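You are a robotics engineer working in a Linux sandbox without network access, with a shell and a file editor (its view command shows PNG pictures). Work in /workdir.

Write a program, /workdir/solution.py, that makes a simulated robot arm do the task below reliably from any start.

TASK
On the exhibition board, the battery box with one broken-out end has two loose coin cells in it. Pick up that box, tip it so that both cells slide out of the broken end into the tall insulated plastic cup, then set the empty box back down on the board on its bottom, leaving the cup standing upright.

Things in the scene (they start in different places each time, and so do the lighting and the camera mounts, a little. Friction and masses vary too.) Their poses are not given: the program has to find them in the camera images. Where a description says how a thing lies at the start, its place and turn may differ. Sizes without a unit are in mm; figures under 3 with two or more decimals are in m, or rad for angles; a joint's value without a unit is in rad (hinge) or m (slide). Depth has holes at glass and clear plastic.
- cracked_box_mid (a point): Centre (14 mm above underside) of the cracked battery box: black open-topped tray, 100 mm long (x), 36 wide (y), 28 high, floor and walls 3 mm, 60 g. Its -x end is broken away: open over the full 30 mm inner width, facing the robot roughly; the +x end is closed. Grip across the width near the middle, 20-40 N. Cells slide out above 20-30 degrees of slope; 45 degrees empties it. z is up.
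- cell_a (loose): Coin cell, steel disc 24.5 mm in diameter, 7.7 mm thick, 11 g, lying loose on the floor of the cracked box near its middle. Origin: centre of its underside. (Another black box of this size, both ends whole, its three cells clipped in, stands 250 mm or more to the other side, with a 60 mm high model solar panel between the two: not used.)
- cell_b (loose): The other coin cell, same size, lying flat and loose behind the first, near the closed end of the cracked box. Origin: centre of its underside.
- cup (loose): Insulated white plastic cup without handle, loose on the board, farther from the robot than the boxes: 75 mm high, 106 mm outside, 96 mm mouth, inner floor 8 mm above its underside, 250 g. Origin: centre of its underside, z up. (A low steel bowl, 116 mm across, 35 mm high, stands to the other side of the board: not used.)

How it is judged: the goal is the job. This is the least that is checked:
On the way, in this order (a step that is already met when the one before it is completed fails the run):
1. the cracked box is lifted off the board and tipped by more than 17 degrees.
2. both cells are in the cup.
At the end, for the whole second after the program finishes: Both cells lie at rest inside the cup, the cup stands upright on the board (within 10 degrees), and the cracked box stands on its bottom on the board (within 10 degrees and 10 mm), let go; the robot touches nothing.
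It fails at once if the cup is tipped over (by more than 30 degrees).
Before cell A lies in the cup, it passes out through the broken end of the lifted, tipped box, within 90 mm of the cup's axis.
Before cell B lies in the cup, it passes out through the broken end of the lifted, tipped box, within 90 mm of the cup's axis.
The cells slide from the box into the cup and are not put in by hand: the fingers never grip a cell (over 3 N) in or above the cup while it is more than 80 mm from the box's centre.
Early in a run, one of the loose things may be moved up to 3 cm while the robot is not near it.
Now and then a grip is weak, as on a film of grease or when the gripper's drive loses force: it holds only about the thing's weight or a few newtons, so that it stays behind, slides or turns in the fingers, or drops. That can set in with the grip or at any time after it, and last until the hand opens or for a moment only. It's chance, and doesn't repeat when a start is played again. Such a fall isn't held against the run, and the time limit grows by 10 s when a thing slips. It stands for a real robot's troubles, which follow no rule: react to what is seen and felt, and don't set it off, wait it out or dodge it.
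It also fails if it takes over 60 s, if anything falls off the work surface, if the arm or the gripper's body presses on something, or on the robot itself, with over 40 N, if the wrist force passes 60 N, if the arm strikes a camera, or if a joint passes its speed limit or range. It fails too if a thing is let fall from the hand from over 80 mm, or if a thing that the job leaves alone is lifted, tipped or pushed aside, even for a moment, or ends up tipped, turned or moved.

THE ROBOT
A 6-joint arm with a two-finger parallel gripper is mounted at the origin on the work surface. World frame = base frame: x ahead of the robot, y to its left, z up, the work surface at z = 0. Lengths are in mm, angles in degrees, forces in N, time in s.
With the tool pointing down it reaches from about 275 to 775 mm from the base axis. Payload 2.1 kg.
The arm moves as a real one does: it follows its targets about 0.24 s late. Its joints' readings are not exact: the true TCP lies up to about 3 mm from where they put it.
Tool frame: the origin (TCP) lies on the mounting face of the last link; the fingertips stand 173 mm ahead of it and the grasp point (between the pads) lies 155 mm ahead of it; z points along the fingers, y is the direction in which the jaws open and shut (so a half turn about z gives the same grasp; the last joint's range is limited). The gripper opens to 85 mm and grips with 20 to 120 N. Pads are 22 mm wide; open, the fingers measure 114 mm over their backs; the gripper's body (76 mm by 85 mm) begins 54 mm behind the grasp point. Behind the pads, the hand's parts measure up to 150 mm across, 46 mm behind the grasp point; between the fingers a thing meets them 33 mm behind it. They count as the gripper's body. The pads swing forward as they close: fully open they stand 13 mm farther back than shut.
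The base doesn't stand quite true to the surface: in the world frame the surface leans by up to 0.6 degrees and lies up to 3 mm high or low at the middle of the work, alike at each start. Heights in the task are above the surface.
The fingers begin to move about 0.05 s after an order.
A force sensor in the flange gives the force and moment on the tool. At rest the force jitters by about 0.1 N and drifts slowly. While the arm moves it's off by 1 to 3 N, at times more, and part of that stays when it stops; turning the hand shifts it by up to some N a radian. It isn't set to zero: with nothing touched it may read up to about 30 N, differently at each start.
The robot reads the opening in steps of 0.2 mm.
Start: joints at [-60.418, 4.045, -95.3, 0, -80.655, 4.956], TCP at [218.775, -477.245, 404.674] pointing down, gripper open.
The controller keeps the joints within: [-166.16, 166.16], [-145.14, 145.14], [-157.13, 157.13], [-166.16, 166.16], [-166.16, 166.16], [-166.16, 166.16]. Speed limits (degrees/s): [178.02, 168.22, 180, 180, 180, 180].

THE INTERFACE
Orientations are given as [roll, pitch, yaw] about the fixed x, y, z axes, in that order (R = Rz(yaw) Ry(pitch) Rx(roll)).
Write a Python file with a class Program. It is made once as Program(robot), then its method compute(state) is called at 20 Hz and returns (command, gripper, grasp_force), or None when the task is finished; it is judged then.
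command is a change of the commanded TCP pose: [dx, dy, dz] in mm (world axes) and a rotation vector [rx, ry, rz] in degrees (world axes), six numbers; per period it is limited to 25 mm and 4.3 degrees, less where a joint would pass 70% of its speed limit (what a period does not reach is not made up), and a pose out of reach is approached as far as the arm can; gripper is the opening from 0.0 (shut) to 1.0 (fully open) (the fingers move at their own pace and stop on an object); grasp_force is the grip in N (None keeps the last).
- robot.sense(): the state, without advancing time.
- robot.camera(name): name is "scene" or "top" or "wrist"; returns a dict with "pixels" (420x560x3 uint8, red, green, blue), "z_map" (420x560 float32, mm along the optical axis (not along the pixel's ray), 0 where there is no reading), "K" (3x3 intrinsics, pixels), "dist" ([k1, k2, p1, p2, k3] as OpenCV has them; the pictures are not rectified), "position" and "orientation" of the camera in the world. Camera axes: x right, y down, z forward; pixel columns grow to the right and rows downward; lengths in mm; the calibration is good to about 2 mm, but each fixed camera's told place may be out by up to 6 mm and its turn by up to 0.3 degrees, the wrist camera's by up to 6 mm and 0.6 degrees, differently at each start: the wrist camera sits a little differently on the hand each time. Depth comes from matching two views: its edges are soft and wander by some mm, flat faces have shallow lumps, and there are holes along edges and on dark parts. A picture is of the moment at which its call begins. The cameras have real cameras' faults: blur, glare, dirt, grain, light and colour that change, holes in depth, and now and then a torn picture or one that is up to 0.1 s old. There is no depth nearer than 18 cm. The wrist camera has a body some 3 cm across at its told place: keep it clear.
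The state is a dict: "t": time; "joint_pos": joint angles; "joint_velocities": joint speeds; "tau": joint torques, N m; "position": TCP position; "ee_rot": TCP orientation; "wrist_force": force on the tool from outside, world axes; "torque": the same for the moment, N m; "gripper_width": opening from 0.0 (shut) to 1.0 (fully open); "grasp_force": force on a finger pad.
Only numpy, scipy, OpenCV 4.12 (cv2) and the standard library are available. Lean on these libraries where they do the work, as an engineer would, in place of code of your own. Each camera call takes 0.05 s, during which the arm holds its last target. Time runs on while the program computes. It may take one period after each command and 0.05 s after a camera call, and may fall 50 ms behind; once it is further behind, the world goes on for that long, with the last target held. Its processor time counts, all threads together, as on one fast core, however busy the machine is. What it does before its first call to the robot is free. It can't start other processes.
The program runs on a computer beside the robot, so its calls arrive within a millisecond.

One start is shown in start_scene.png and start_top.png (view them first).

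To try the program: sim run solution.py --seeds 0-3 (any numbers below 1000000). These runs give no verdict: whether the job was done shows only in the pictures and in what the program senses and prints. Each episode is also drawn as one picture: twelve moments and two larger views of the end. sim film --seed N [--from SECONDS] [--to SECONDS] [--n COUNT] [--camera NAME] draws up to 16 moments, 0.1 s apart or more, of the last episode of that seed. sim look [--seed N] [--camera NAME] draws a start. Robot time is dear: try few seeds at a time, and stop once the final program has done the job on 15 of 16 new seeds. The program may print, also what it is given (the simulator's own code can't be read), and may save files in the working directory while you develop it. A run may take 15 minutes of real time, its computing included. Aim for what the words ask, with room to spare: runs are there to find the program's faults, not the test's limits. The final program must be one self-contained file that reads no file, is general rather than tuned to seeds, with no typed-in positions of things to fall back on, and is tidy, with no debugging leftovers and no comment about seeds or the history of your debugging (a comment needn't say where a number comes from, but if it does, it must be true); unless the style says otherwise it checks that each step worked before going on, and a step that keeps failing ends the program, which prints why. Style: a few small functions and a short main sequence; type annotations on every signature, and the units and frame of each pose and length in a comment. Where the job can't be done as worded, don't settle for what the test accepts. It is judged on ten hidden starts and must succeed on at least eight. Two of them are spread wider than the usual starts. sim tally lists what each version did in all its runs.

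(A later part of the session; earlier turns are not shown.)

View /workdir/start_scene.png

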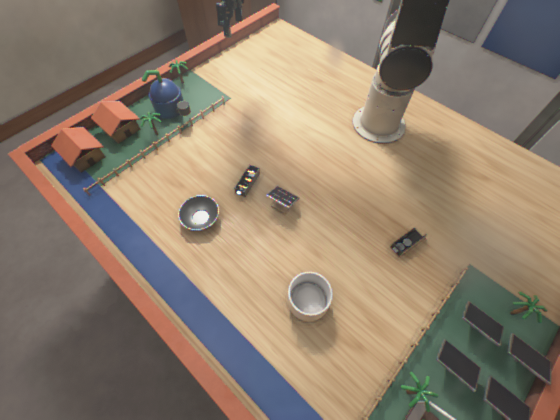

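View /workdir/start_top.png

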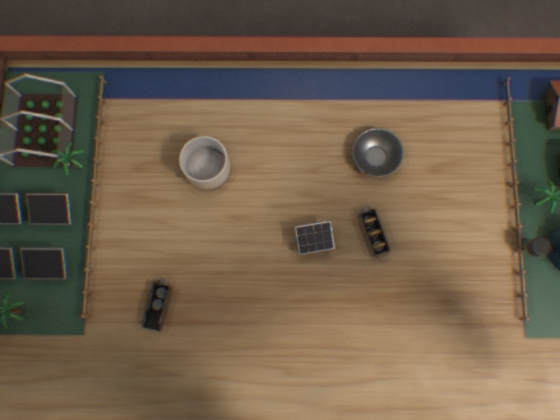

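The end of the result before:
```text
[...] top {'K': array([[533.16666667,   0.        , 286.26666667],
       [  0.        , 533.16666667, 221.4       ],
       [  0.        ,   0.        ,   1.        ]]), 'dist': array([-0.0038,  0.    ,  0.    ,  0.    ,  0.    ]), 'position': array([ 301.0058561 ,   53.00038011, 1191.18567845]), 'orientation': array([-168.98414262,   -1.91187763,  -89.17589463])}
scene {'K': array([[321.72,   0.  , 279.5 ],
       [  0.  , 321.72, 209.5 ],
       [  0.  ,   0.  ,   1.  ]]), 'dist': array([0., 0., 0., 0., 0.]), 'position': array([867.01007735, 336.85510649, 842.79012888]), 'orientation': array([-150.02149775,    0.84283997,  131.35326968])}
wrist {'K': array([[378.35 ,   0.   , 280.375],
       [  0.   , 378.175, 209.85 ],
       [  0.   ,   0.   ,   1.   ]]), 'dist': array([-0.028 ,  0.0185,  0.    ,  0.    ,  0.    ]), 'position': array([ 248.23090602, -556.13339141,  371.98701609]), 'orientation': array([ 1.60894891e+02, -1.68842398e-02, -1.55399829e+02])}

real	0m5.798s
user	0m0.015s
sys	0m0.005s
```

```bash
cd /workdir; cat > v.py <<'E'
import pickle,glob,cv2,numpy as np
from scipy.spatial.transform import Rotation as Ro
def cloud(c):
    v,u=np.mgrid[:420,:560]
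    n=cv2.undistortPoints(np.stack([u,v],-1).reshape(-1,1,2).astype(np.float32),c['K'],c['dist']).reshape(420,560,2)
    r=np.dstack([n,np.ones((420,560))])@Ro.from_euler('xyz',c['orientation'],degrees=True).as_matrix().T
    return c['position']+r*c['z_map'][...,None]
def hm(c,lo=-10,hi=90):
    P=cloud(c);im=cv2.applyColorMap(np.clip((P[...,2]-lo)/(hi-lo)*255,0,255).astype(np.uint8),cv2.COLORMAP_TURBO);im[c['z_map']==0]=0;return im
if __name__=='__main__':
  D=[pickle.load(open(f,'rb')) for f in sorted(glob.glob('data/g*'))]
  t=[d['top']['pixels'][...,::-1] for d in D]
  cv2.imwrite('a.png',np.vstack([np.hstack(t[:3]),np.hstack(t[3:6]),np.hstack(t[6:]+[D[0]['wrist']['pixels'][...,::-1]])]))
  cv2.imwrite('b.png',np.vstack([np.hstack([hm(d[n]) for d in D[:3]]) for n in('top','scene','wrist')]))
E
python3 v.py
```

View /workdir/a.png

View /workdir/b.png

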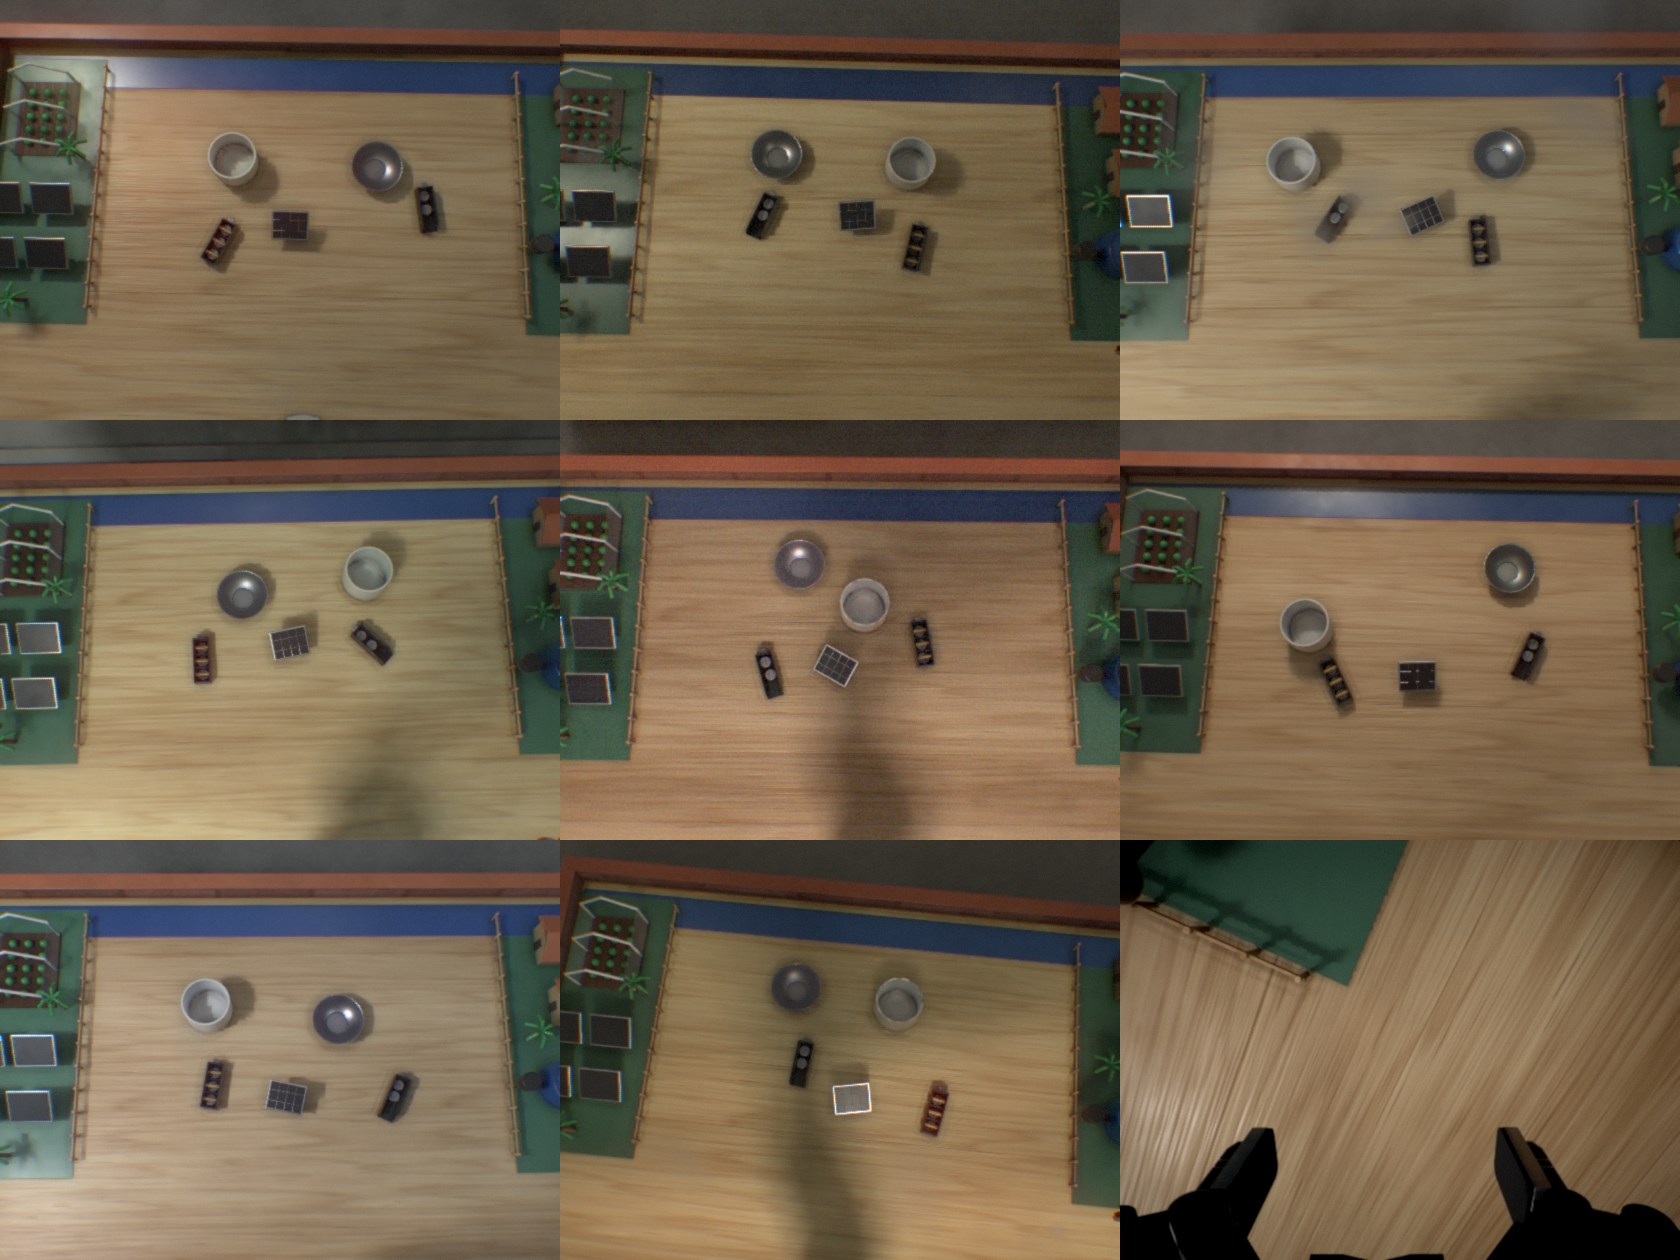

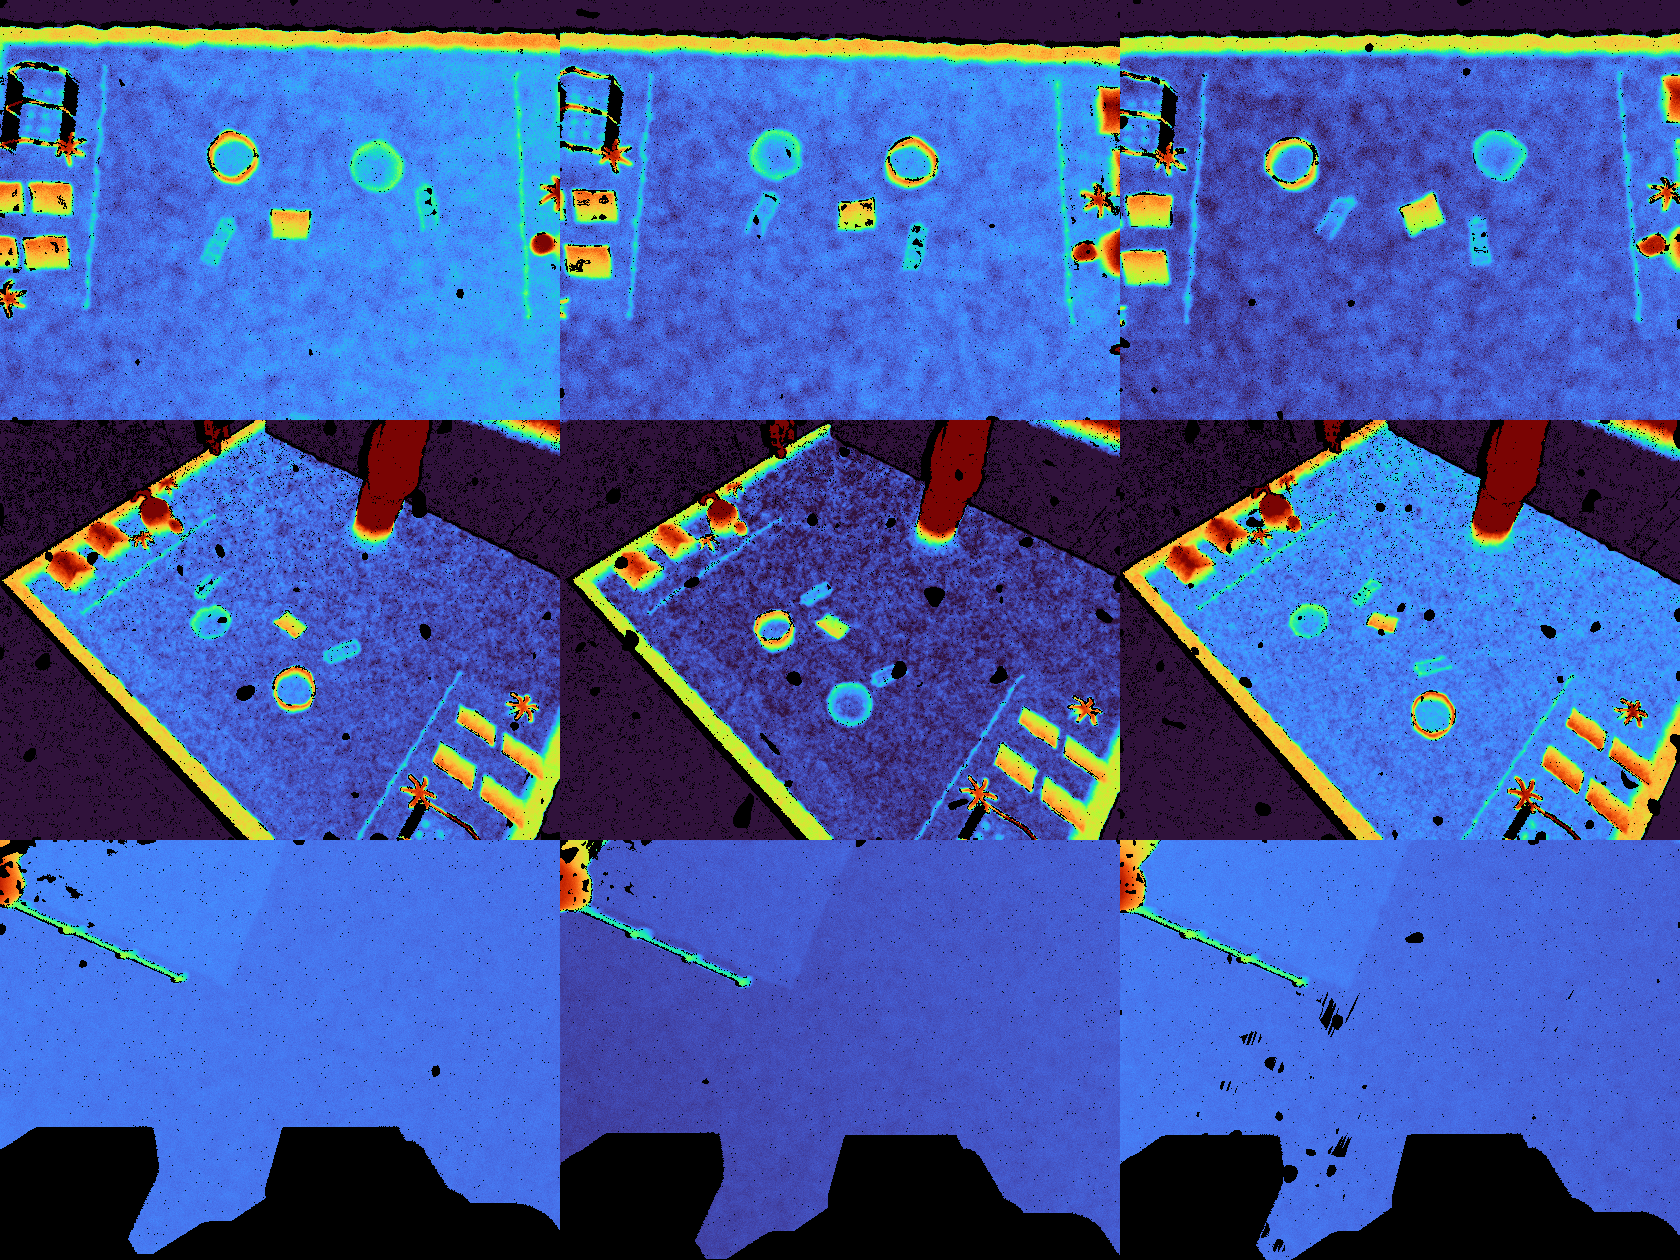

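```bash
cd /workdir; cat > v2.py <<'E'
from v import *
from scipy import ndimage as nd
D=[pickle.load(open(f,'rb')) for f in sorted(glob.glob('data/g*'))]
rows=[]
for d in D:
    c=d['top'];P=cloud(c);ok=(c['z_map']>0)&(P[...,0]>200)&(P[...,0]<760)&(abs(P[...,1])<430)
    m=ok.copy()
    A=np.dstack([P[...,:2],np.ones((420,560))])
    for t in(15,6,6):
        pl=np.linalg.lstsq(A[m],P[m][:,2],rcond=None)[0];h=P[...,2]-A@pl;m=ok&(abs(h)<t)
    print('plane',pl.round(4),h[m].std())
    L,n=nd.label(nd.binary_closing(nd.binary_opening(ok&(h>7)),iterations=3));row=[]
    for i in range(1,n+1):
        k=(L==i)&ok
        if k.sum()>150:
            print('  ',k.sum(),P[k][:,:2].mean(0).round(),np.percentile(h[k],[50,90]).round())
            v,u=map(int,nd.center_of_mass(k))
            if k.sum()<1100 and np.percentile(h[k],90)<40: row.append(cv2.resize(c['pixels'][v-35:v+35,u-35:u+35,::-1],None,fx=5,fy=5,interpolation=cv2.INTER_CUBIC))
    rows+=row
rows+=[rows[0]*0]*(-len(rows)%4)
cv2.imwrite('a.png',np.vstack([np.hstack(rows[i:i+4]) for i in range(0,len(rows),4)]))
E
python3 v2.py
```

View /workdir/a.png

```text
plane [-1.1000e-03 -9.3000e-03  7.0544e+00] 2.613640402852041
   2158 [648. 163.] [19. 57.]
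   1790 [ 640. -160.] [16. 25.]
   647 [ 552. -269.] [12. 18.]
   1215 [496.  34.] [42. 54.]
   902 [458. 191.] [13. 18.]
plane [ 0.0036 -0.005   1.9154] 2.6332367040111784
   1797 [684. 182.] [18. 27.]
   1677 [ 664. -129.] [29. 58.]
   641 [551. 204.] [12. 17.]
   977 [537.  -5.] [43. 53.]
   703 [ 473. -136.] [13. 18.]
plane [-0.0006 -0.0041 -0.1353] 2.557792599692089
   1756 [ 680. -195.] [16. 25.]
   1917 [656. 268.] [27. 59.]
   1306 [538. -18.] [44. 55.]
   724 [546. 167.] [12. 18.]
   832 [ 480. -142.] [14. 18.]
plane [-0.0017 -0.0006 -0.1854] 2.6118202789093417
   2059 [ 676. -156.] [26. 58.]
   1732 [635. 129.] [18. 26.]
   1239 [519.  23.] [43. 55.]
   680 [ 523. -155.] [13. 18.]
   884 [489. 221.] [12. 17.]
plane [ 3.0000e-04 -9.7000e-03  6.4212e+00] 2.572935658125666
   1704 [704. 127.] [17. 26.]
   1917 [612. -24.] [21. 55.]
   841 [ 529. -149.] [13. 18.]
   1249 [474.  37.] [45. 58.]
   552 [464. 186.] [11. 16.]
plane [ 0.0034 -0.0053 -3.2157] 2.5986296535654505
   1730 [ 702. -192.] [17. 25.]
   2132 [555. 263.] [19. 57.]
   639 [ 513. -230.] [12. 17.]
   859 [434. 193.] [13. 18.]
   1177 [446.  16.] [44. 57.]
plane [-8.0000e-04 -5.5000e-03 -6.6569e+00] 2.6078953824074858
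   1730 [648. 194.] [24. 58.]
   1554 [ 618. -104.] [17. 26.]
   989 [470. 184.] [13. 17.]
   662 [ 446. -223.] [12. 17.]
   1240 [436.  20.] [43. 55.]
plane [-1.2000e-03 -5.8000e-03 -7.3295e+00] 2.632125172630659
   1550 [696. 169.] [18. 27.]
   2164 [672. -70.] [21. 57.]
   568 [530. 136.] [12. 17.]
   1292 [442.  16.] [42. 54.]
   797 [ 434. -174.] [13. 17.]
```

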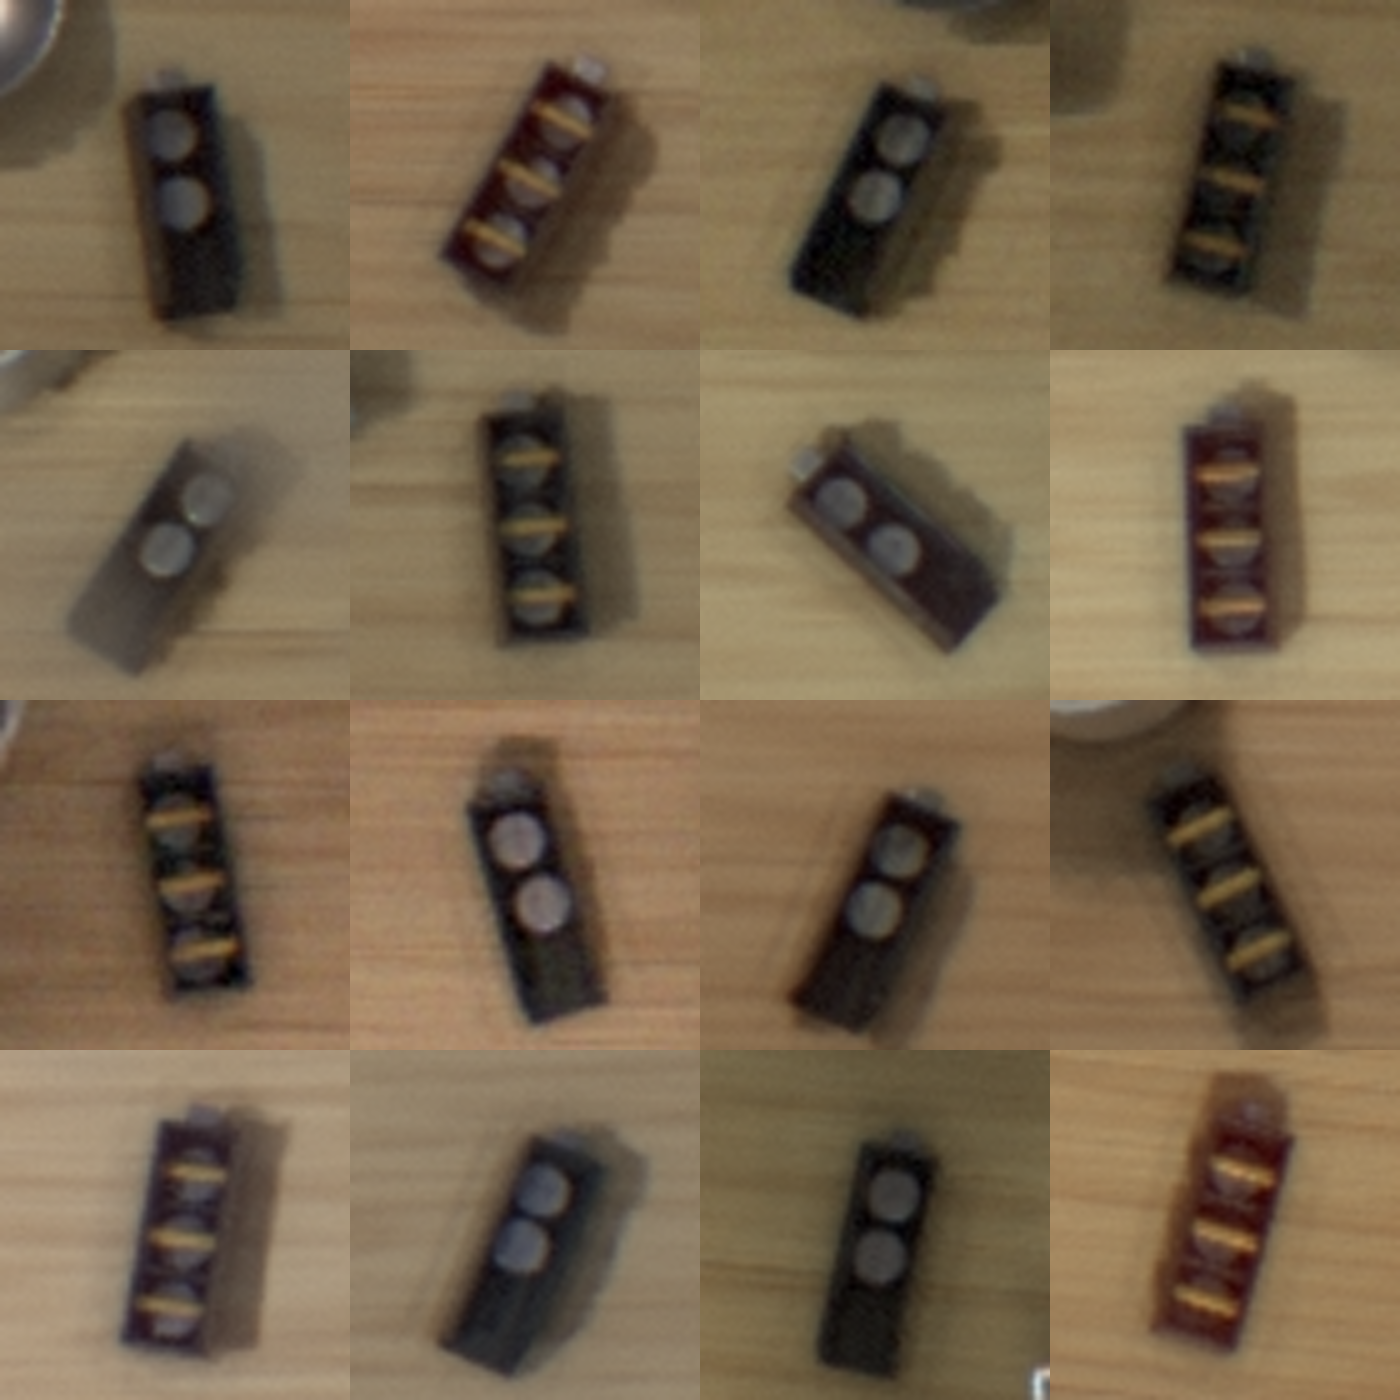

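```bash
cd /workdir; cat > ex.py <<'E'
import pickle,time,cv2,numpy as np
from scipy import ndimage as nd
from scipy.spatial.transform import Rotation as Ro
def cloud(c):
    v,u=np.mgrid[:420,:560]
    n=cv2.undistortPoints(np.stack([u,v],-1).reshape(-1,1,2).astype(np.float32),c['K'],c['dist']).reshape(420,560,2)
    r=np.dstack([n,np.ones((420,560))])@Ro.from_euler('xyz',c['orientation'],degrees=True).as_matrix().T
    return c['position']+r*c['z_map'][...,None]
def ori(yaw,tilt=0): return Ro.from_euler('xyz',[180,-tilt,yaw],degrees=True)
class Program:
    def __init__(s,r): s.r=r;s.g=s.main();s.log=[];s.im={}
    def compute(s,st):
        s.st=st;s.log.append(st);return next(s.g,None)
    def move(s,p,R,T):
        p0,R0=s.p,s.R;w=(R*R0.inv()).as_rotvec(degrees=True);n=int(T*20);a=0
        for i in range(1,n+1):
            u=i/n;b=u*u*(3-2*u);yield np.r_[(p-p0),w]*(b-a),1.,30;a=b
        s.p,s.R=p,R
        for i in range(12): yield np.zeros(6),1.,30
        print(s.st['t'],(s.st['position']-p).round(1),s.st['joint_pos'].round())
    def snap(s,k): s.im[k]=(s.r.camera('wrist'),s.st)
    def main(s):
        s.p=s.st['position'];s.R=Ro.from_euler('xyz',s.st['ee_rot'],degrees=True)
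        c=s.r.camera('top');s.im['top']=(c,s.st);P=cloud(c);ok=(c['z_map']>0)&(P[...,0]>200)&(P[...,0]<790)&(abs(P[...,1])<430)
        m=ok.copy();A=np.dstack([P[...,:2],np.ones((420,560))])
        for t in(15,6,6):
            pl=np.linalg.lstsq(A[m],P[m][:,2],rcond=None)[0];h=P[...,2]-A@pl;m=ok&(abs(h)<t)
        L,n=nd.label(nd.binary_closing(nd.binary_opening(ok&(h>7)),iterations=3));B=[]
        for i in range(1,n+1):
            k=(L==i)&ok
            if k.sum()>250:B.append((k.sum(),P[k][:,:2].mean(0),np.percentile(h[k],90)))
        B.sort(key=lambda b:b[0]);box=B[0][1];oth=B[1][1];cup=[b for b in B if b[2]>45][-1][1]
        yield from s.move(np.r_[box-[30,0],330],ori(0),3);s.snap('b1')
        yield from s.move(np.r_[box-[50,0],280],ori(0),1);s.snap('b2')
        yield from s.move(np.r_[box-[0,0],260],ori(0),1);s.snap('b3')
        yield from s.move(np.r_[oth-[50,0],290],ori(0),2);s.snap('o')
        yield from s.move(np.r_[cup-[50,0],340],ori(0),2);s.snap('c')
        yield from s.move(np.r_[cup-[50,50],340],ori(50,35),2);s.snap('c2')
        yield from s.move(np.r_[cup-[150,-50],440],ori(-50,35),3)
        pickle.dump((s.im,s.log),open('/workdir/data/e%d.pkl'%time.time_ns(),'wb'))
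E
sim run ex.py --seeds 8-11; cat > v3.py <<'E'
from v import *
D=[pickle.load(open(f,'rb'))[0] for f in sorted(glob.glob('data/e*'))]
ks=['b2','b3','o','c']
cv2.imwrite('a.png',np.vstack([np.hstack([d[k][0]['pixels'][...,::-1] for k in ks]) for d in D]))
cv2.imwrite('b.png',np.vstack([np.hstack([hm(d[k][0],-10,90 if k=='c' else 40) for k in ks]) for d in D]))
E
python3 v3.py
```

View /workdir/a.png

View /workdir/b.png

```text
seed 8: ran (19.85 s)
  peaks (forces smoothed over 0.04 s; joint_speed as a share of its limit): {'wrist_N': 0.56, 'joint_speed': 0.52}
  printed:
    3.65 [-0.  -0.4  0.7] [  35.   -1. -109.   -0.  -72.   35.]
    5.3 [ 0.1 -0.1  0.6] [  37.   -1. -115.   -0.  -66.   37.]
    6.95 [-0.1 -0.   0.6] [  33.    8. -108.   -0.  -64.   33.]
    9.6 [0.1 0.4 0.5] [ -20.    2. -111.    0.  -67.  -20.]
    12.25 [-0.1 -0.4  0.6] [ 14.  18. -87.   0. -75.  14.]
    14.9 [0.  0.1 0.5] [  3.   9. -97.  32. -53. -62.]
    18.55 [ 0.  -0.2  0.4] [  31.   -3. -105.  -36.  -75.   90.]
seed 9: ran (19.85 s)
  peaks (forces smoothed over 0.04 s; joint_speed as a share of its limit): {'wrist_N': 0.46, 'joint_speed': 0.52}
  printed:
    3.65 [-0.2 -0.3  0.5] [-18.  17. -89.   0. -74. -18.]
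    5.3 [ 0.1 -0.1  0.8] [-19.  17. -95.   0. -68. -19.]
    6.95 [-0.1 -0.1  0.6] [-17.  25. -87.   0. -67. -17.]
    9.6 [ 0.1 -0.5  0.3] [  22.    3. -110.   -0.  -67.   22.]
    12.25 [-0.1  0.1  0.4] [  1.  11. -95.  -0. -74.   1.]
    14.9 [-0.   0.1  0.4] [-13.   8. -99.  36. -62. -77.]
    18.55 [-0.  -0.2  0.3] [  16.  -16. -117.  -34.  -68.   76.]
seed 10: ran (19.85 s)
  peaks (forces smoothed over 0.04 s; joint_speed as a share of its limit): {'wrist_N': 0.37, 'joint_speed': 0.48}
  printed:
    3.65 [-0.1 -0.3  0.5] [  15.   -9. -116.   -0.  -72.   15.]
    5.3 [ 0.1 -0.1  0.7] [  15.   -9. -123.   -0.  -66.   15.]
    6.95 [-0.1 -0.   0.6] [  14.    1. -115.   -0.  -63.   14.]
    9.6 [0.1 0.3 0.4] [ -25.   -3. -116.    0.  -67.  -26.]
    12.25 [-0.1 -0.1  0.6] [-14.  21. -84.   0. -76. -14.]
    14.9 [0.  0.1 0.5] [-27.  21. -83.  36. -71. -87.]
    18.55 [-0.1 -0.1  0.2] [  -5.  -12. -112.  -29.  -57.   57.]
seed 11: ran (19.85 s)
  peaks (forces smoothed over 0.04 s; joint_speed as a share of its limit): {'wrist_N': 0.57, 'joint_speed': 0.52}
  printed:
    3.65 [ 0.  -0.4  0.6] [  48.  -10. -118.   -0.  -72.   48.]
    5.3 [ 0.1 -0.1  0.6] [  50.   -9. -123.   -0.  -66.   50.]
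    6.95 [-0.1 -0.   0.6] [  45.   -1. -118.   -0.  -63.   45.]
    9.6 [0.1 0.4 0.5] [ -20.  -14. -125.    0.  -68.  -20.]
    12.25 [-0.1 -0.2  0.5] [   1.    7. -100.    0.  -73.    1.]
    14.9 [0.  0.1 0.4] [ -13.    3. -104.   36.  -61.  -78.]
    18.55 [ 0.  -0.2  0.4] [  18.  -21. -120.  -35.  -70.   77.]
seed 8 drawn, picture: /workdir/pics/film_12_8.png
seed 9 drawn, picture: /workdir/pics/film_12_9.png
seed 10 drawn, picture: /workdir/pics/film_12_10.png
seed 11 drawn, picture: /workdir/pics/film_12_11.png
4 run
```

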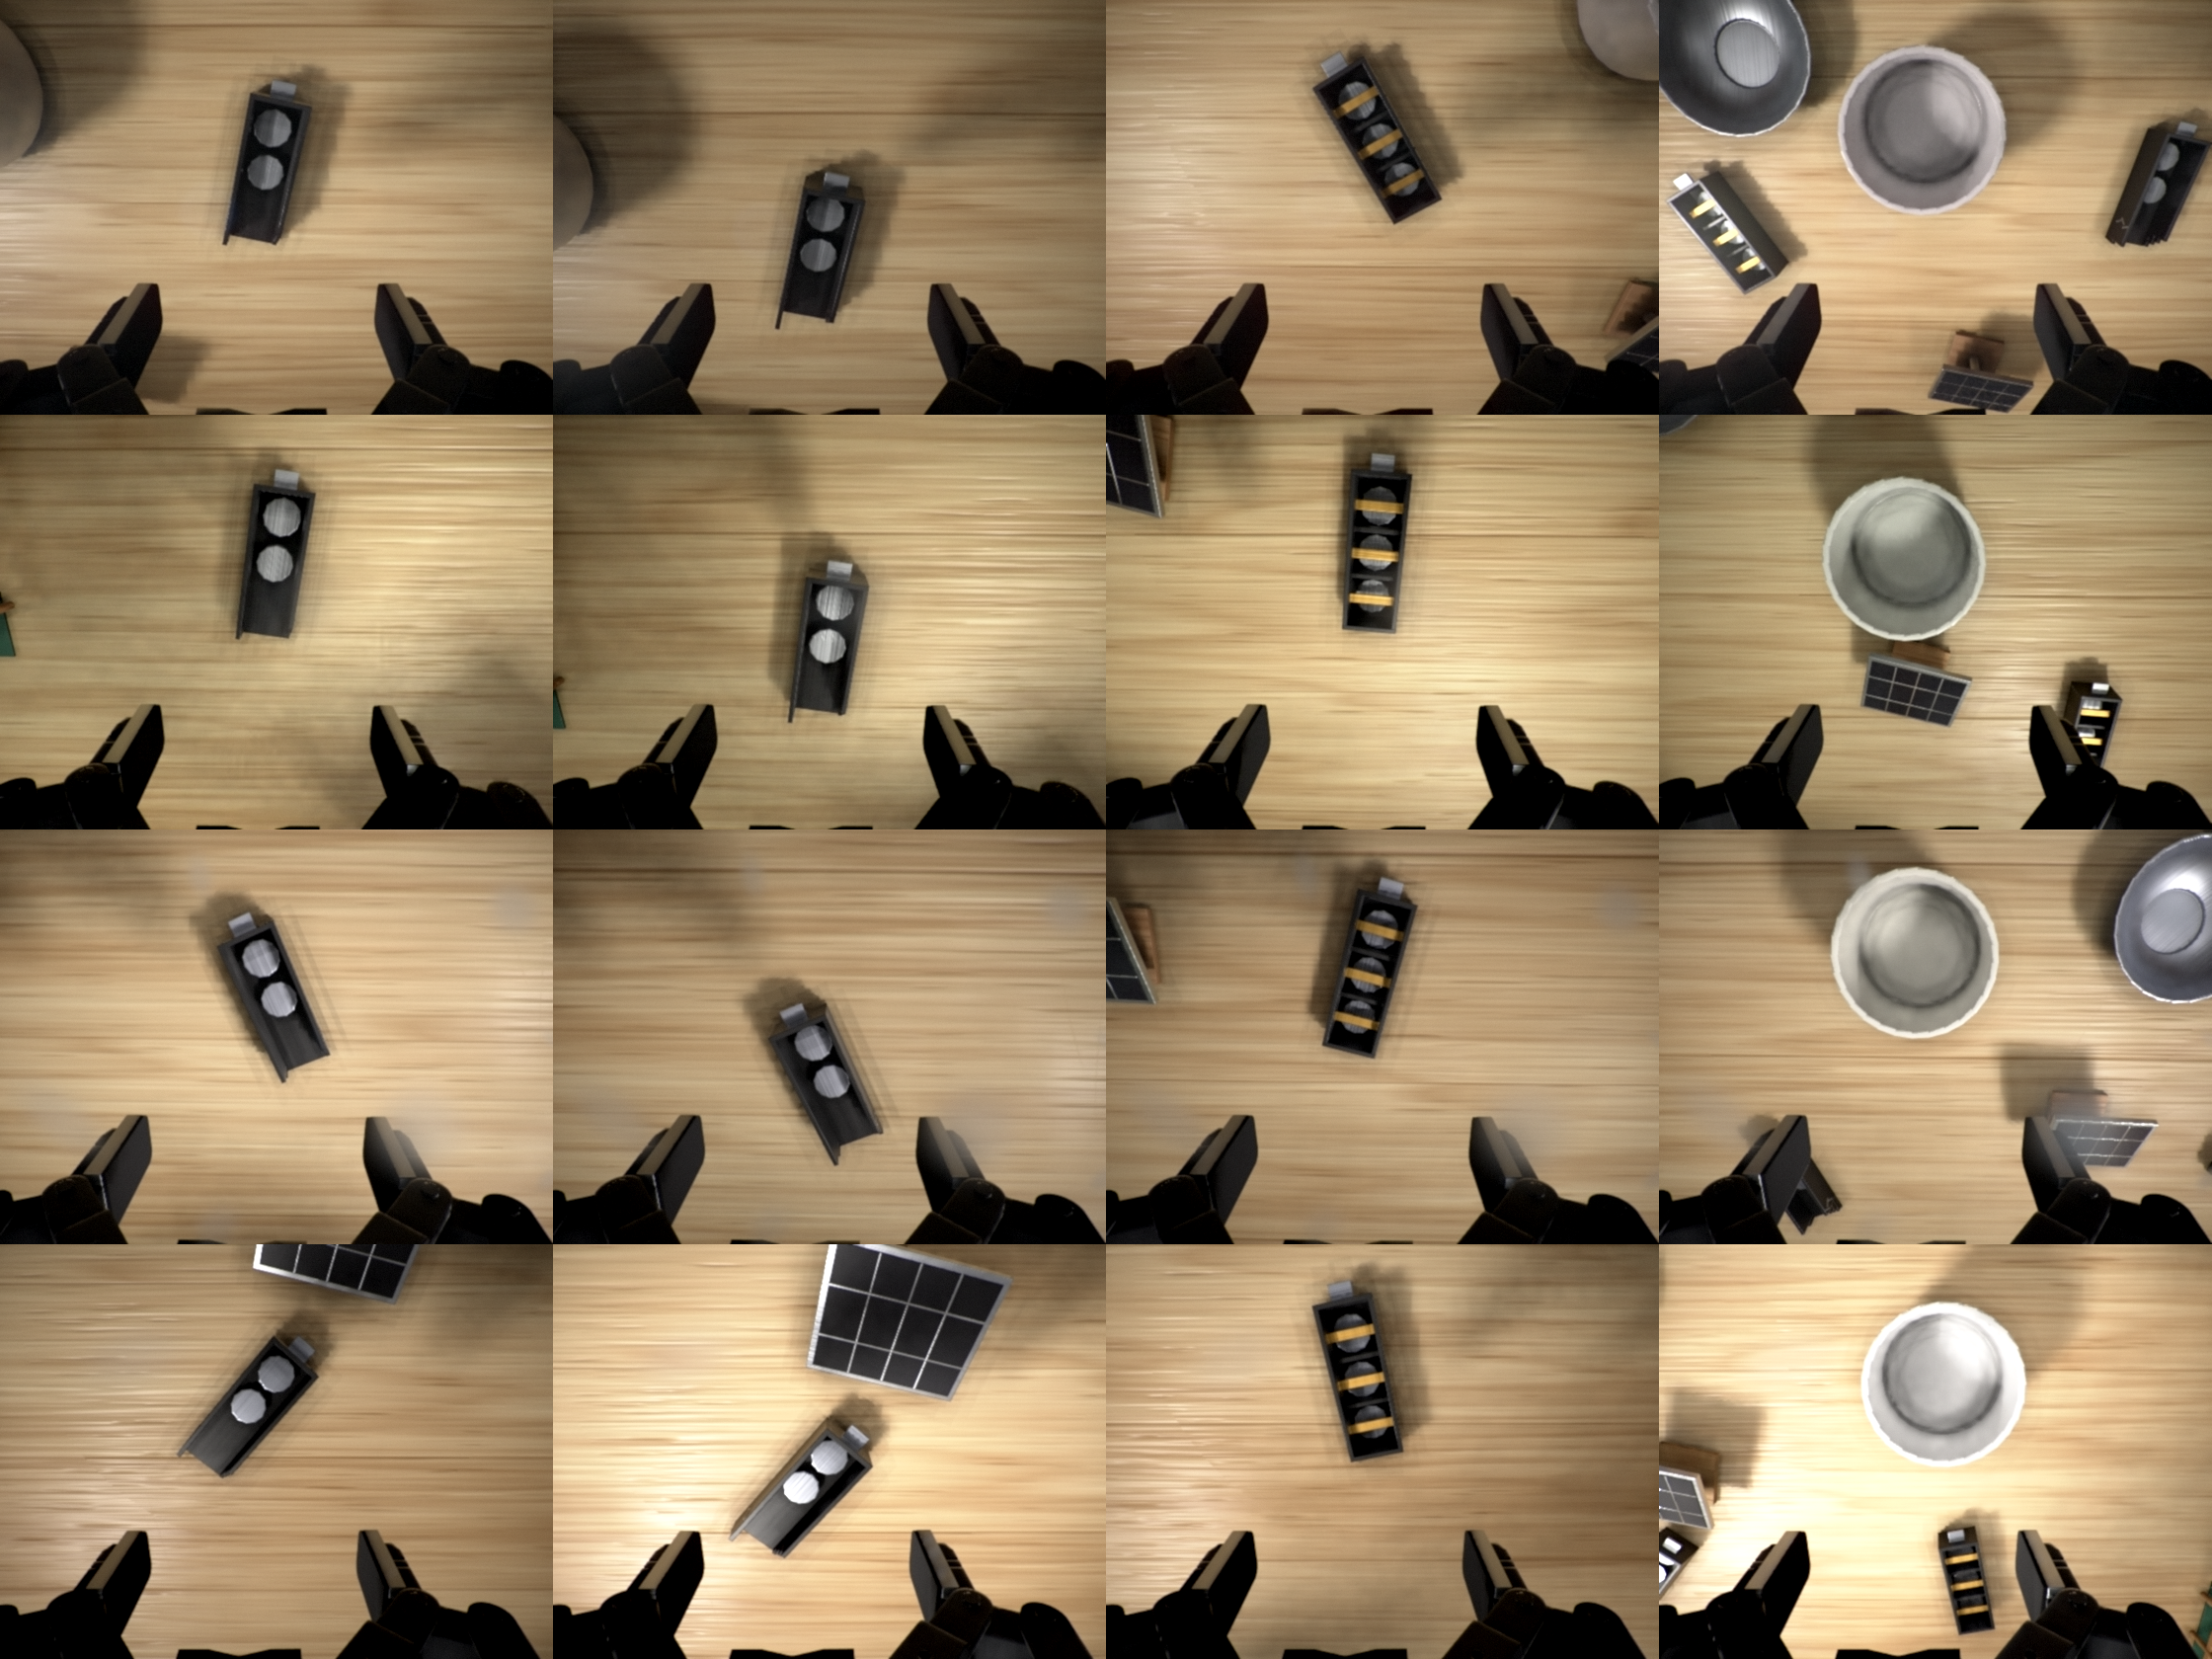

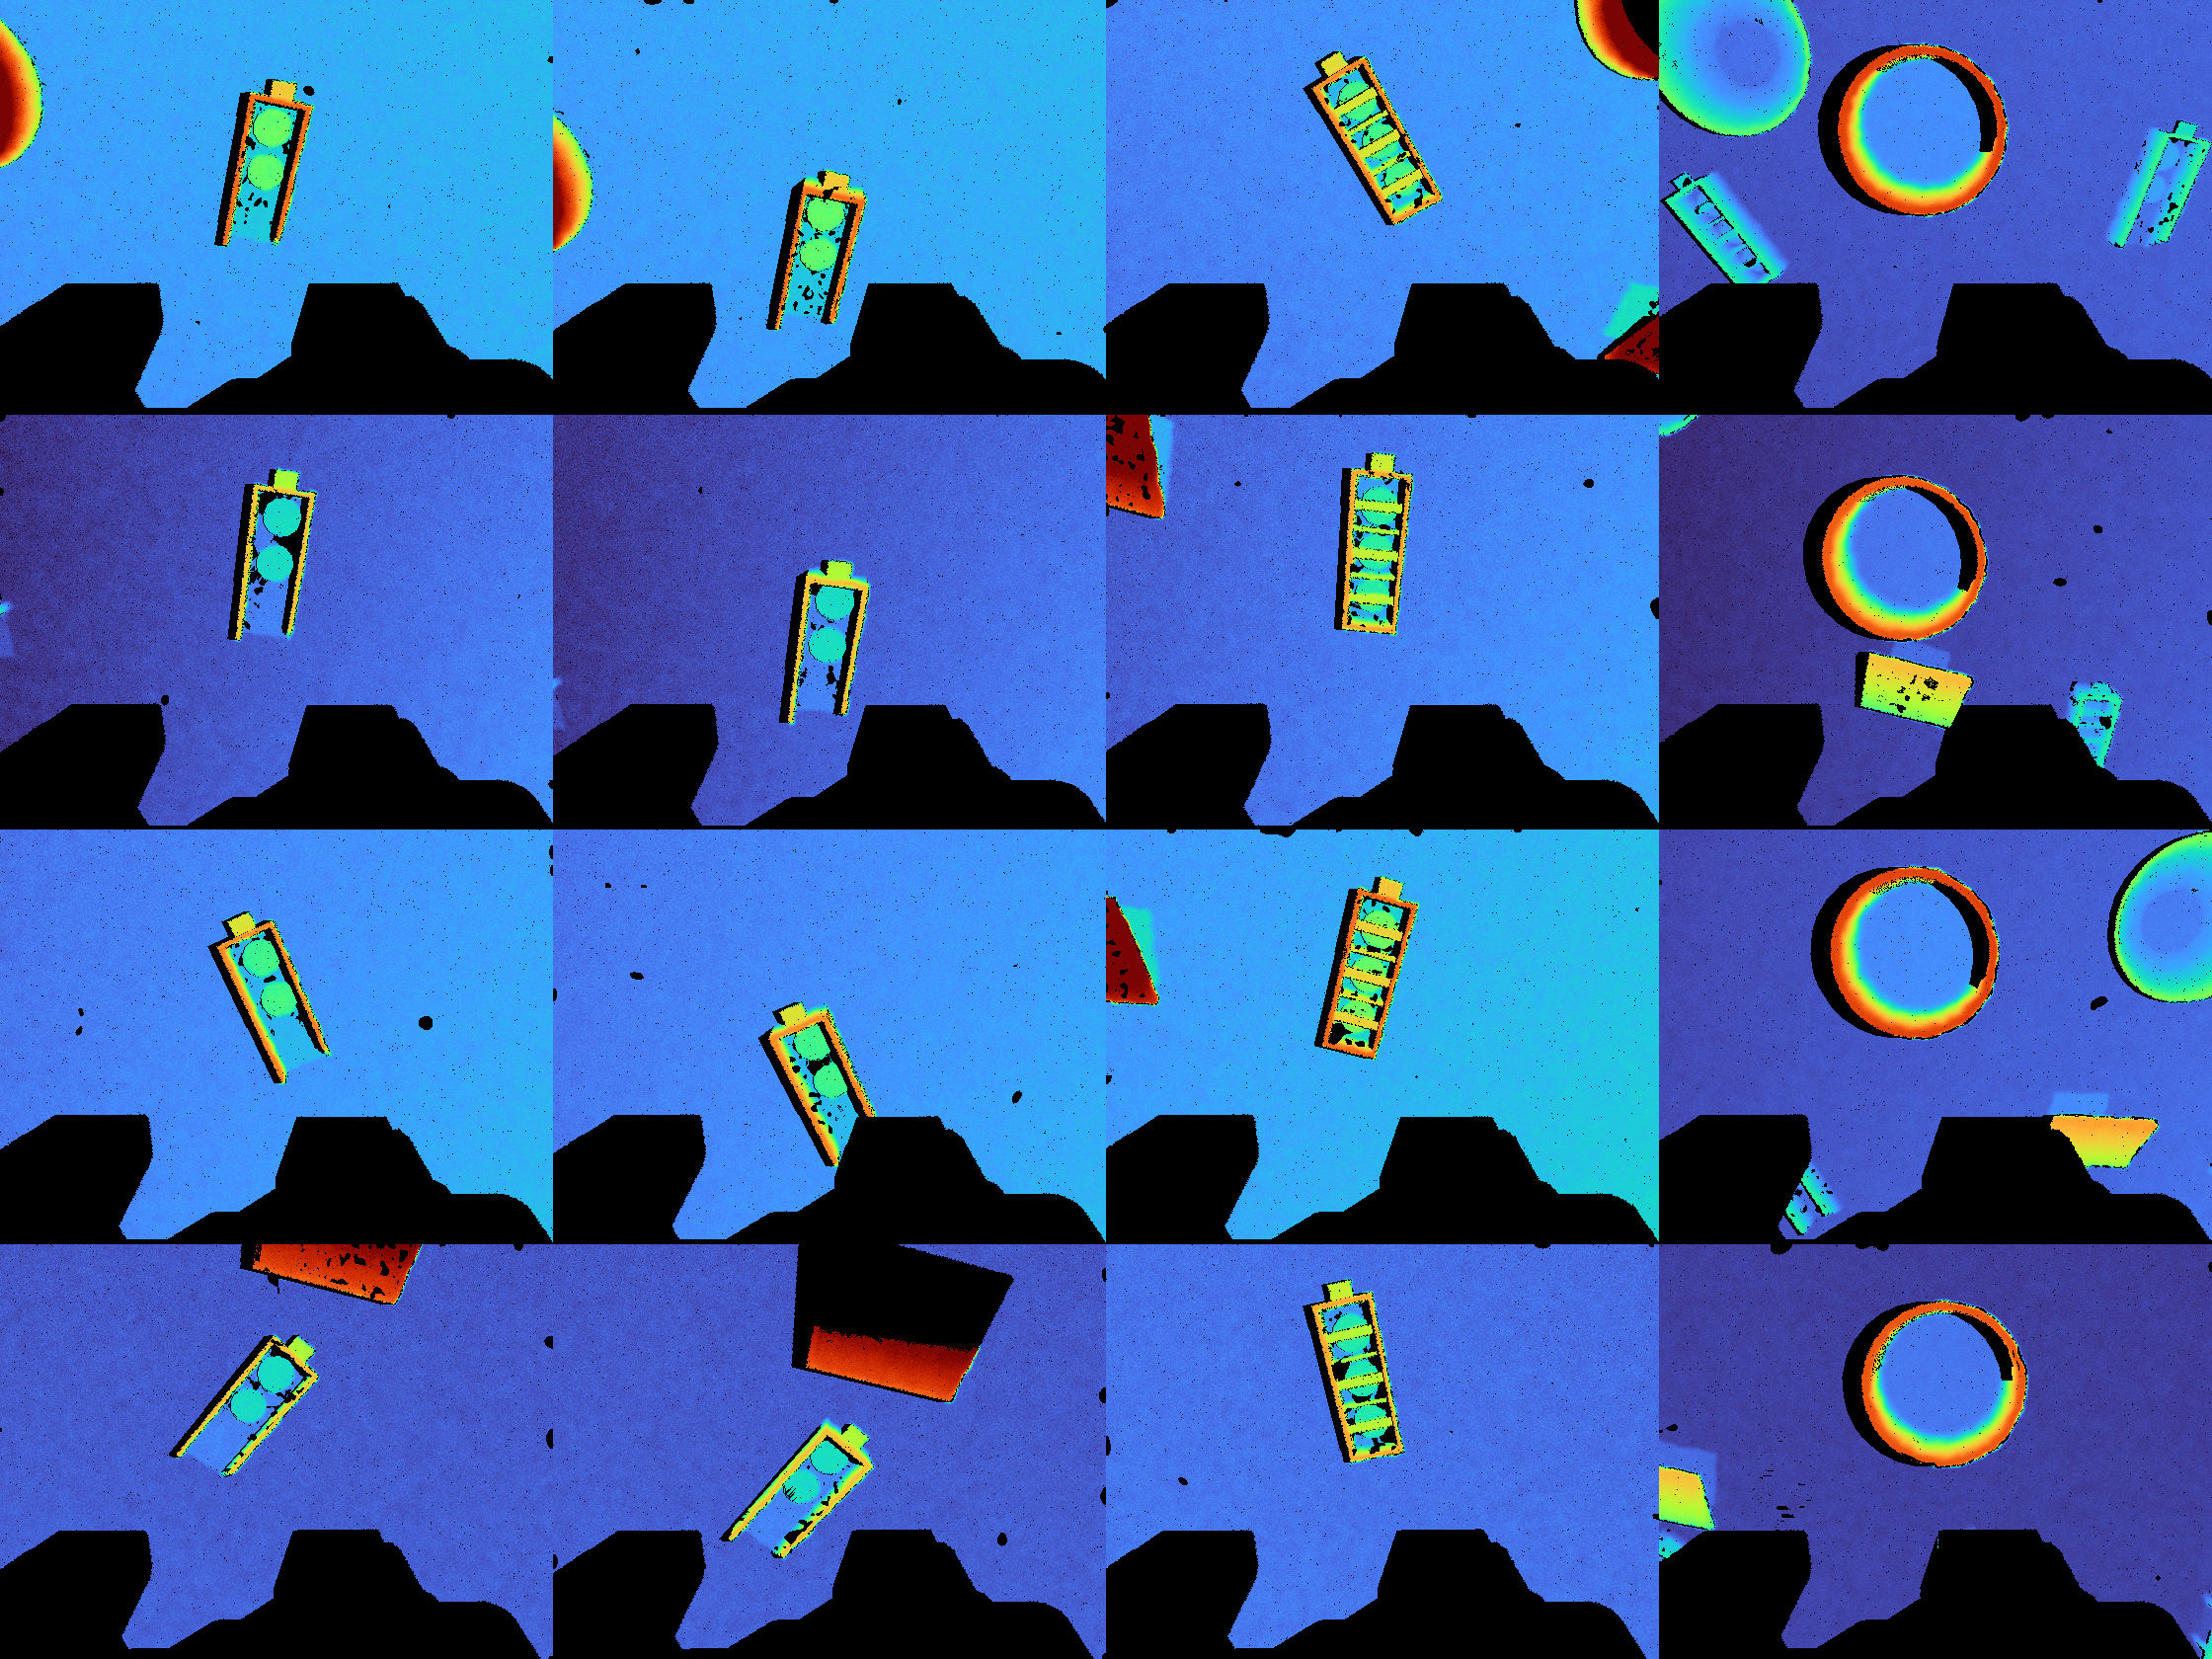

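```bash
cd /workdir; cat > kin.py <<'E'
from v import *
from scipy.optimize import least_squares
AX=np.array([[0,0,1],[0,1,0],[0,-1,0],[0,0,1],[0,-1,0],[0,0,1]],float)
def fk(q,L,ax=AX):
    q=np.atleast_2d(q);R=Ro.identity(len(q));p=np.zeros((len(q),3))
    for i in range(6):
        R=R*Ro.from_rotvec(np.outer(q[:,i],ax[i]),degrees=True);p=p+R.apply(L[i])
    return p,R*Ro.from_euler('z',180,degrees=True)
S=[s for f in sorted(glob.glob('data/e*')) for s in pickle.load(open(f,'rb'))[1][::5]]
q=np.array([s['joint_pos'] for s in S]);p=np.array([s['position'] for s in S]);R=Ro.from_euler('xyz',[s['ee_rot'] for s in S],degrees=True)
r=least_squares(lambda x:np.r_[(fk(q,x.reshape(6,3))[0]-p).ravel(),1e-4*x],np.zeros(18));L=r.x.reshape(6,3)
print(L.round(1),abs(r.fun).max(),np.degrees((fk(q,L)[1].inv()*R).magnitude()).max())
def ori(yaw,tilt=0): return Ro.from_euler('xyz',[180,-tilt,yaw],degrees=True)
def ik(p,R,q0):
    def f(q):
        a,b=fk(q,L);return np.r_[a[0]-p,(b*R.inv()).as_rotvec()[0]*300]
    r=least_squares(f,q0);return r.x,abs(r.fun).max()
for rr in(520,600,700,780):
  for yaw in(0,30,50,70,90):
    q0=np.array([0,10,-95,0,-70,-yaw]);o=[]
    for t in(0,25,40,50,60):
        B=Ro.from_euler('xyz',[0,-t,yaw],degrees=True)
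        q0,e=ik(np.array([rr,0,90])+B.apply([53,0,175]),ori(yaw,t),q0);o.append(str(q0[2:].round().astype(int))+('!' if e>1 else ''))
    print(rr,yaw,*o)
E
python3 kin.py; python3 -c "
from v import *
for f in sorted(glob.glob('data/e*')):
  im,log=pickle.load(open(f,'rb'));c,st=im['b2']
  R=Ro.from_euler('xyz',st['ee_rot'],degrees=True);print(R.inv().apply(c['position']-st['position']),(R.inv()*Ro.from_euler('xyz',c['orientation'],degrees=True)).as_euler('xyz',degrees=True))
  print(np.array([np.r_[s['t'],s['wrist_force']] for s in log[100:145:3]]).round(2).T)
"
```

```text
[[  0.    2.9 291. ]
 [  0.    2.9 346.4]
 [ -0.    2.9 252.7]
 [  0.  -27.  252.7]
 [ -0.  -27.   74.9]
 [  0.   -0.   74.9]] 0.034640999965640344 8.700830821999391e-08
520 0 [-96   0 -66   5] [-121   -4  -38    9] [-136  -14  -19   19] [-149  -57   -4   59] [-146   56    5  -54]
520 30 [-97   0 -66 -23] [-116   18  -44  -41] [-126   41  -37  -66] [-131   62  -38  -89] [-135   81  -45 -111]
520 50 [-99   0 -65 -41] [-112   25  -53  -67] [-117   46  -53  -89] [-120   60  -57 -104] [-121   71  -64 -118]
520 70 [-102    0  -65  -60] [-107   28  -62  -87] [-108   44  -67 -105] [-108   53  -72 -115] [-107   61  -79 -123]
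520 90 [-105    0  -65  -79] [-101   26  -71 -105] [ -98   39  -79 -117] [ -95   46  -86 -123] [ -92   53  -92 -128]
600 0 [-79   0 -70   4] [-108   -3  -38    7] [-123  -12  -18   16] [-136  -79    0   79]! [-134   33   10  -29]
600 30 [-81   0 -69 -24] [-103   17  -45  -40] [-113   41  -36  -65] [-118   63  -36  -88] [-122   84  -41 -111]
600 50 [-83   0 -69 -42] [-98  25 -54 -65] [-104   46  -52  -87] [-107   60  -55 -102] [-109   72  -61 -115]
600 70 [-86   0 -68 -61] [-93  27 -64 -86] [ -94   44  -67 -101] [ -94   54  -72 -111] [ -94   62  -78 -119]
600 90 [-90   0 -67 -81] [ -87   26  -73 -103] [ -83   39  -81 -114] [ -80   47  -87 -119] [ -77   54  -93 -123]
700 0 [-54   0 -78   3] [-89  -3 -42   6] [-106   -9  -19   13] [-119  -76    0   76]! [-118   28    9  -25]
700 30 [-56   0 -77 -24] [-84  16 -48 -39] [-95  38 -37 -61] [-101   60  -35  -83] [-106   83  -38 -107]
700 50 [-59   0 -76 -43] [-79  23 -58 -63] [-86  44 -53 -82] [-90  58 -55 -96] [ -93   71  -59 -109]
700 70 [-64   0 -75 -62] [-72  26 -68 -83] [-75  43 -70 -96] [ -76   53  -73 -105] [ -76   62  -78 -112]
700 90 [-68   0 -73 -82] [ -65   25  -78 -100] [ -61   39  -85 -108] [ -58   48  -90 -112] [ -55   56  -96 -115]
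780 0 [-19   0 -91   3] [-71  -2 -46   5] [-90  -7 -23  10] [-102  -32   -5   35] [-103   35    6  -32]
780 30 [-24   0 -89 -25] [-66  15 -53 -37] [-80  35 -39 -56] [-87  56 -35 -77] [ -92   79  -37 -101]
780 50 [-30   0 -86 -44] [-60  22 -63 -60] [-70  41 -56 -77] [-75  56 -56 -90] [ -78   69  -58 -104]
780 70 [-38   0 -84 -63] [-52  25 -74 -79] [-56  41 -73 -91] [-57  52 -75 -99] [ -58   62  -79 -106]
780 90 [-45   0 -81 -83] [-41  25 -85 -96] [ -37   39  -91 -102] [ -33   48  -96 -104] [ -28   58 -100 -105]
[84.08133309  6.1056246  32.20314421] [-1.90565636e+01  1.70877877e-02  9.00269834e+01]
[[  5.1    5.25   5.45   5.6    5.75   5.9    6.05   6.2    6.35   6.5
    6.65   6.8    6.95   7.15   7.3 ]
 [-10.19 -10.22 -10.28 -10.6  -10.41 -10.45 -10.05 -10.37 -10.6   -9.47
  -10.63 -10.52 -10.5  -10.6  -10.31]
 [ -3.89  -4.04  -4.    -3.91  -4.48  -3.96  -3.85  -3.84  -4.31  -3.76
   -3.73  -4.11  -4.41  -4.65  -4.77]
 [-13.54 -13.31 -13.43 -13.43 -13.43 -14.13 -13.99 -14.63 -14.02 -13.69
  -13.82 -13.95 -13.96 -14.13 -13.94]]
[84.09215466  6.10823239 32.20443275] [-1.90569763e+01  1.84710031e-02  9.00262063e+01]
[[  5.1    5.25   5.45   5.6    5.75   5.9    6.05   6.2    6.35   6.5
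    6.65   6.8    6.95   7.15   7.3 ]
 [-12.94 -12.52 -12.56 -13.07 -13.02 -12.7  -13.04 -13.12 -12.81 -13.2
  -13.11 -13.07 -13.04 -13.01 -13.  ]
 [  9.28   9.41   9.46   9.28   9.07   9.46   9.31   9.65   8.87   9.77
    9.98   9.63  10.    10.17   9.84]
 [-10.48 -10.64 -10.32 -10.45 -10.24 -10.14 -10.74 -10.34 -10.98 -10.88
  -10.57 -10.95 -11.   -10.64 -10.62]]
[84.07579508  6.10099716 32.2134617 ] [-1.90611388e+01  1.75757224e-02  9.00248360e+01]
[[ 5.1   5.25  5.45  5.6   5.75  5.9   6.05  6.2   6.35  6.5   6.65  6.8
   6.95  7.15  7.3 ]
 [ 4.37  4.42  4.45  4.15  3.87  4.03  3.5   4.22  4.72  4.71  3.97  4.08
   4.31  3.98  4.66]
 [ 0.92  1.06  1.02  1.09  0.82  1.43  0.02  1.53  1.86  0.68  0.73  0.85
   0.81  1.12  1.71]
 [15.84 15.85 15.85 15.48 15.16 15.64 15.07 15.71 15.22 15.41 15.2  15.3
  15.17 15.21 14.55]]
[84.08697737  6.10945552 32.22275475] [-1.90587208e+01  1.72651312e-02  9.00250119e+01]
[[ 5.1   5.25  5.45  5.6   5.75  5.9   6.05  6.2   6.35  6.5   6.65  6.8
   6.95  7.15  7.3 ]
 [ 6.37  6.33  6.62  6.22  6.1   6.3   6.35  5.67  6.61  6.35  6.3   6.38
   6.07  6.64  6.32]
 [29.98 29.74 29.82 29.95 29.71 30.55 30.3  29.39 29.98 29.7  29.65 29.62
  29.89 30.04 29.84]
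 [18.34 18.41 18.2  18.74 18.4  18.37 18.37 18.07 18.   18.76 18.18 18.39
  18.44 18.13 18.42]]
```

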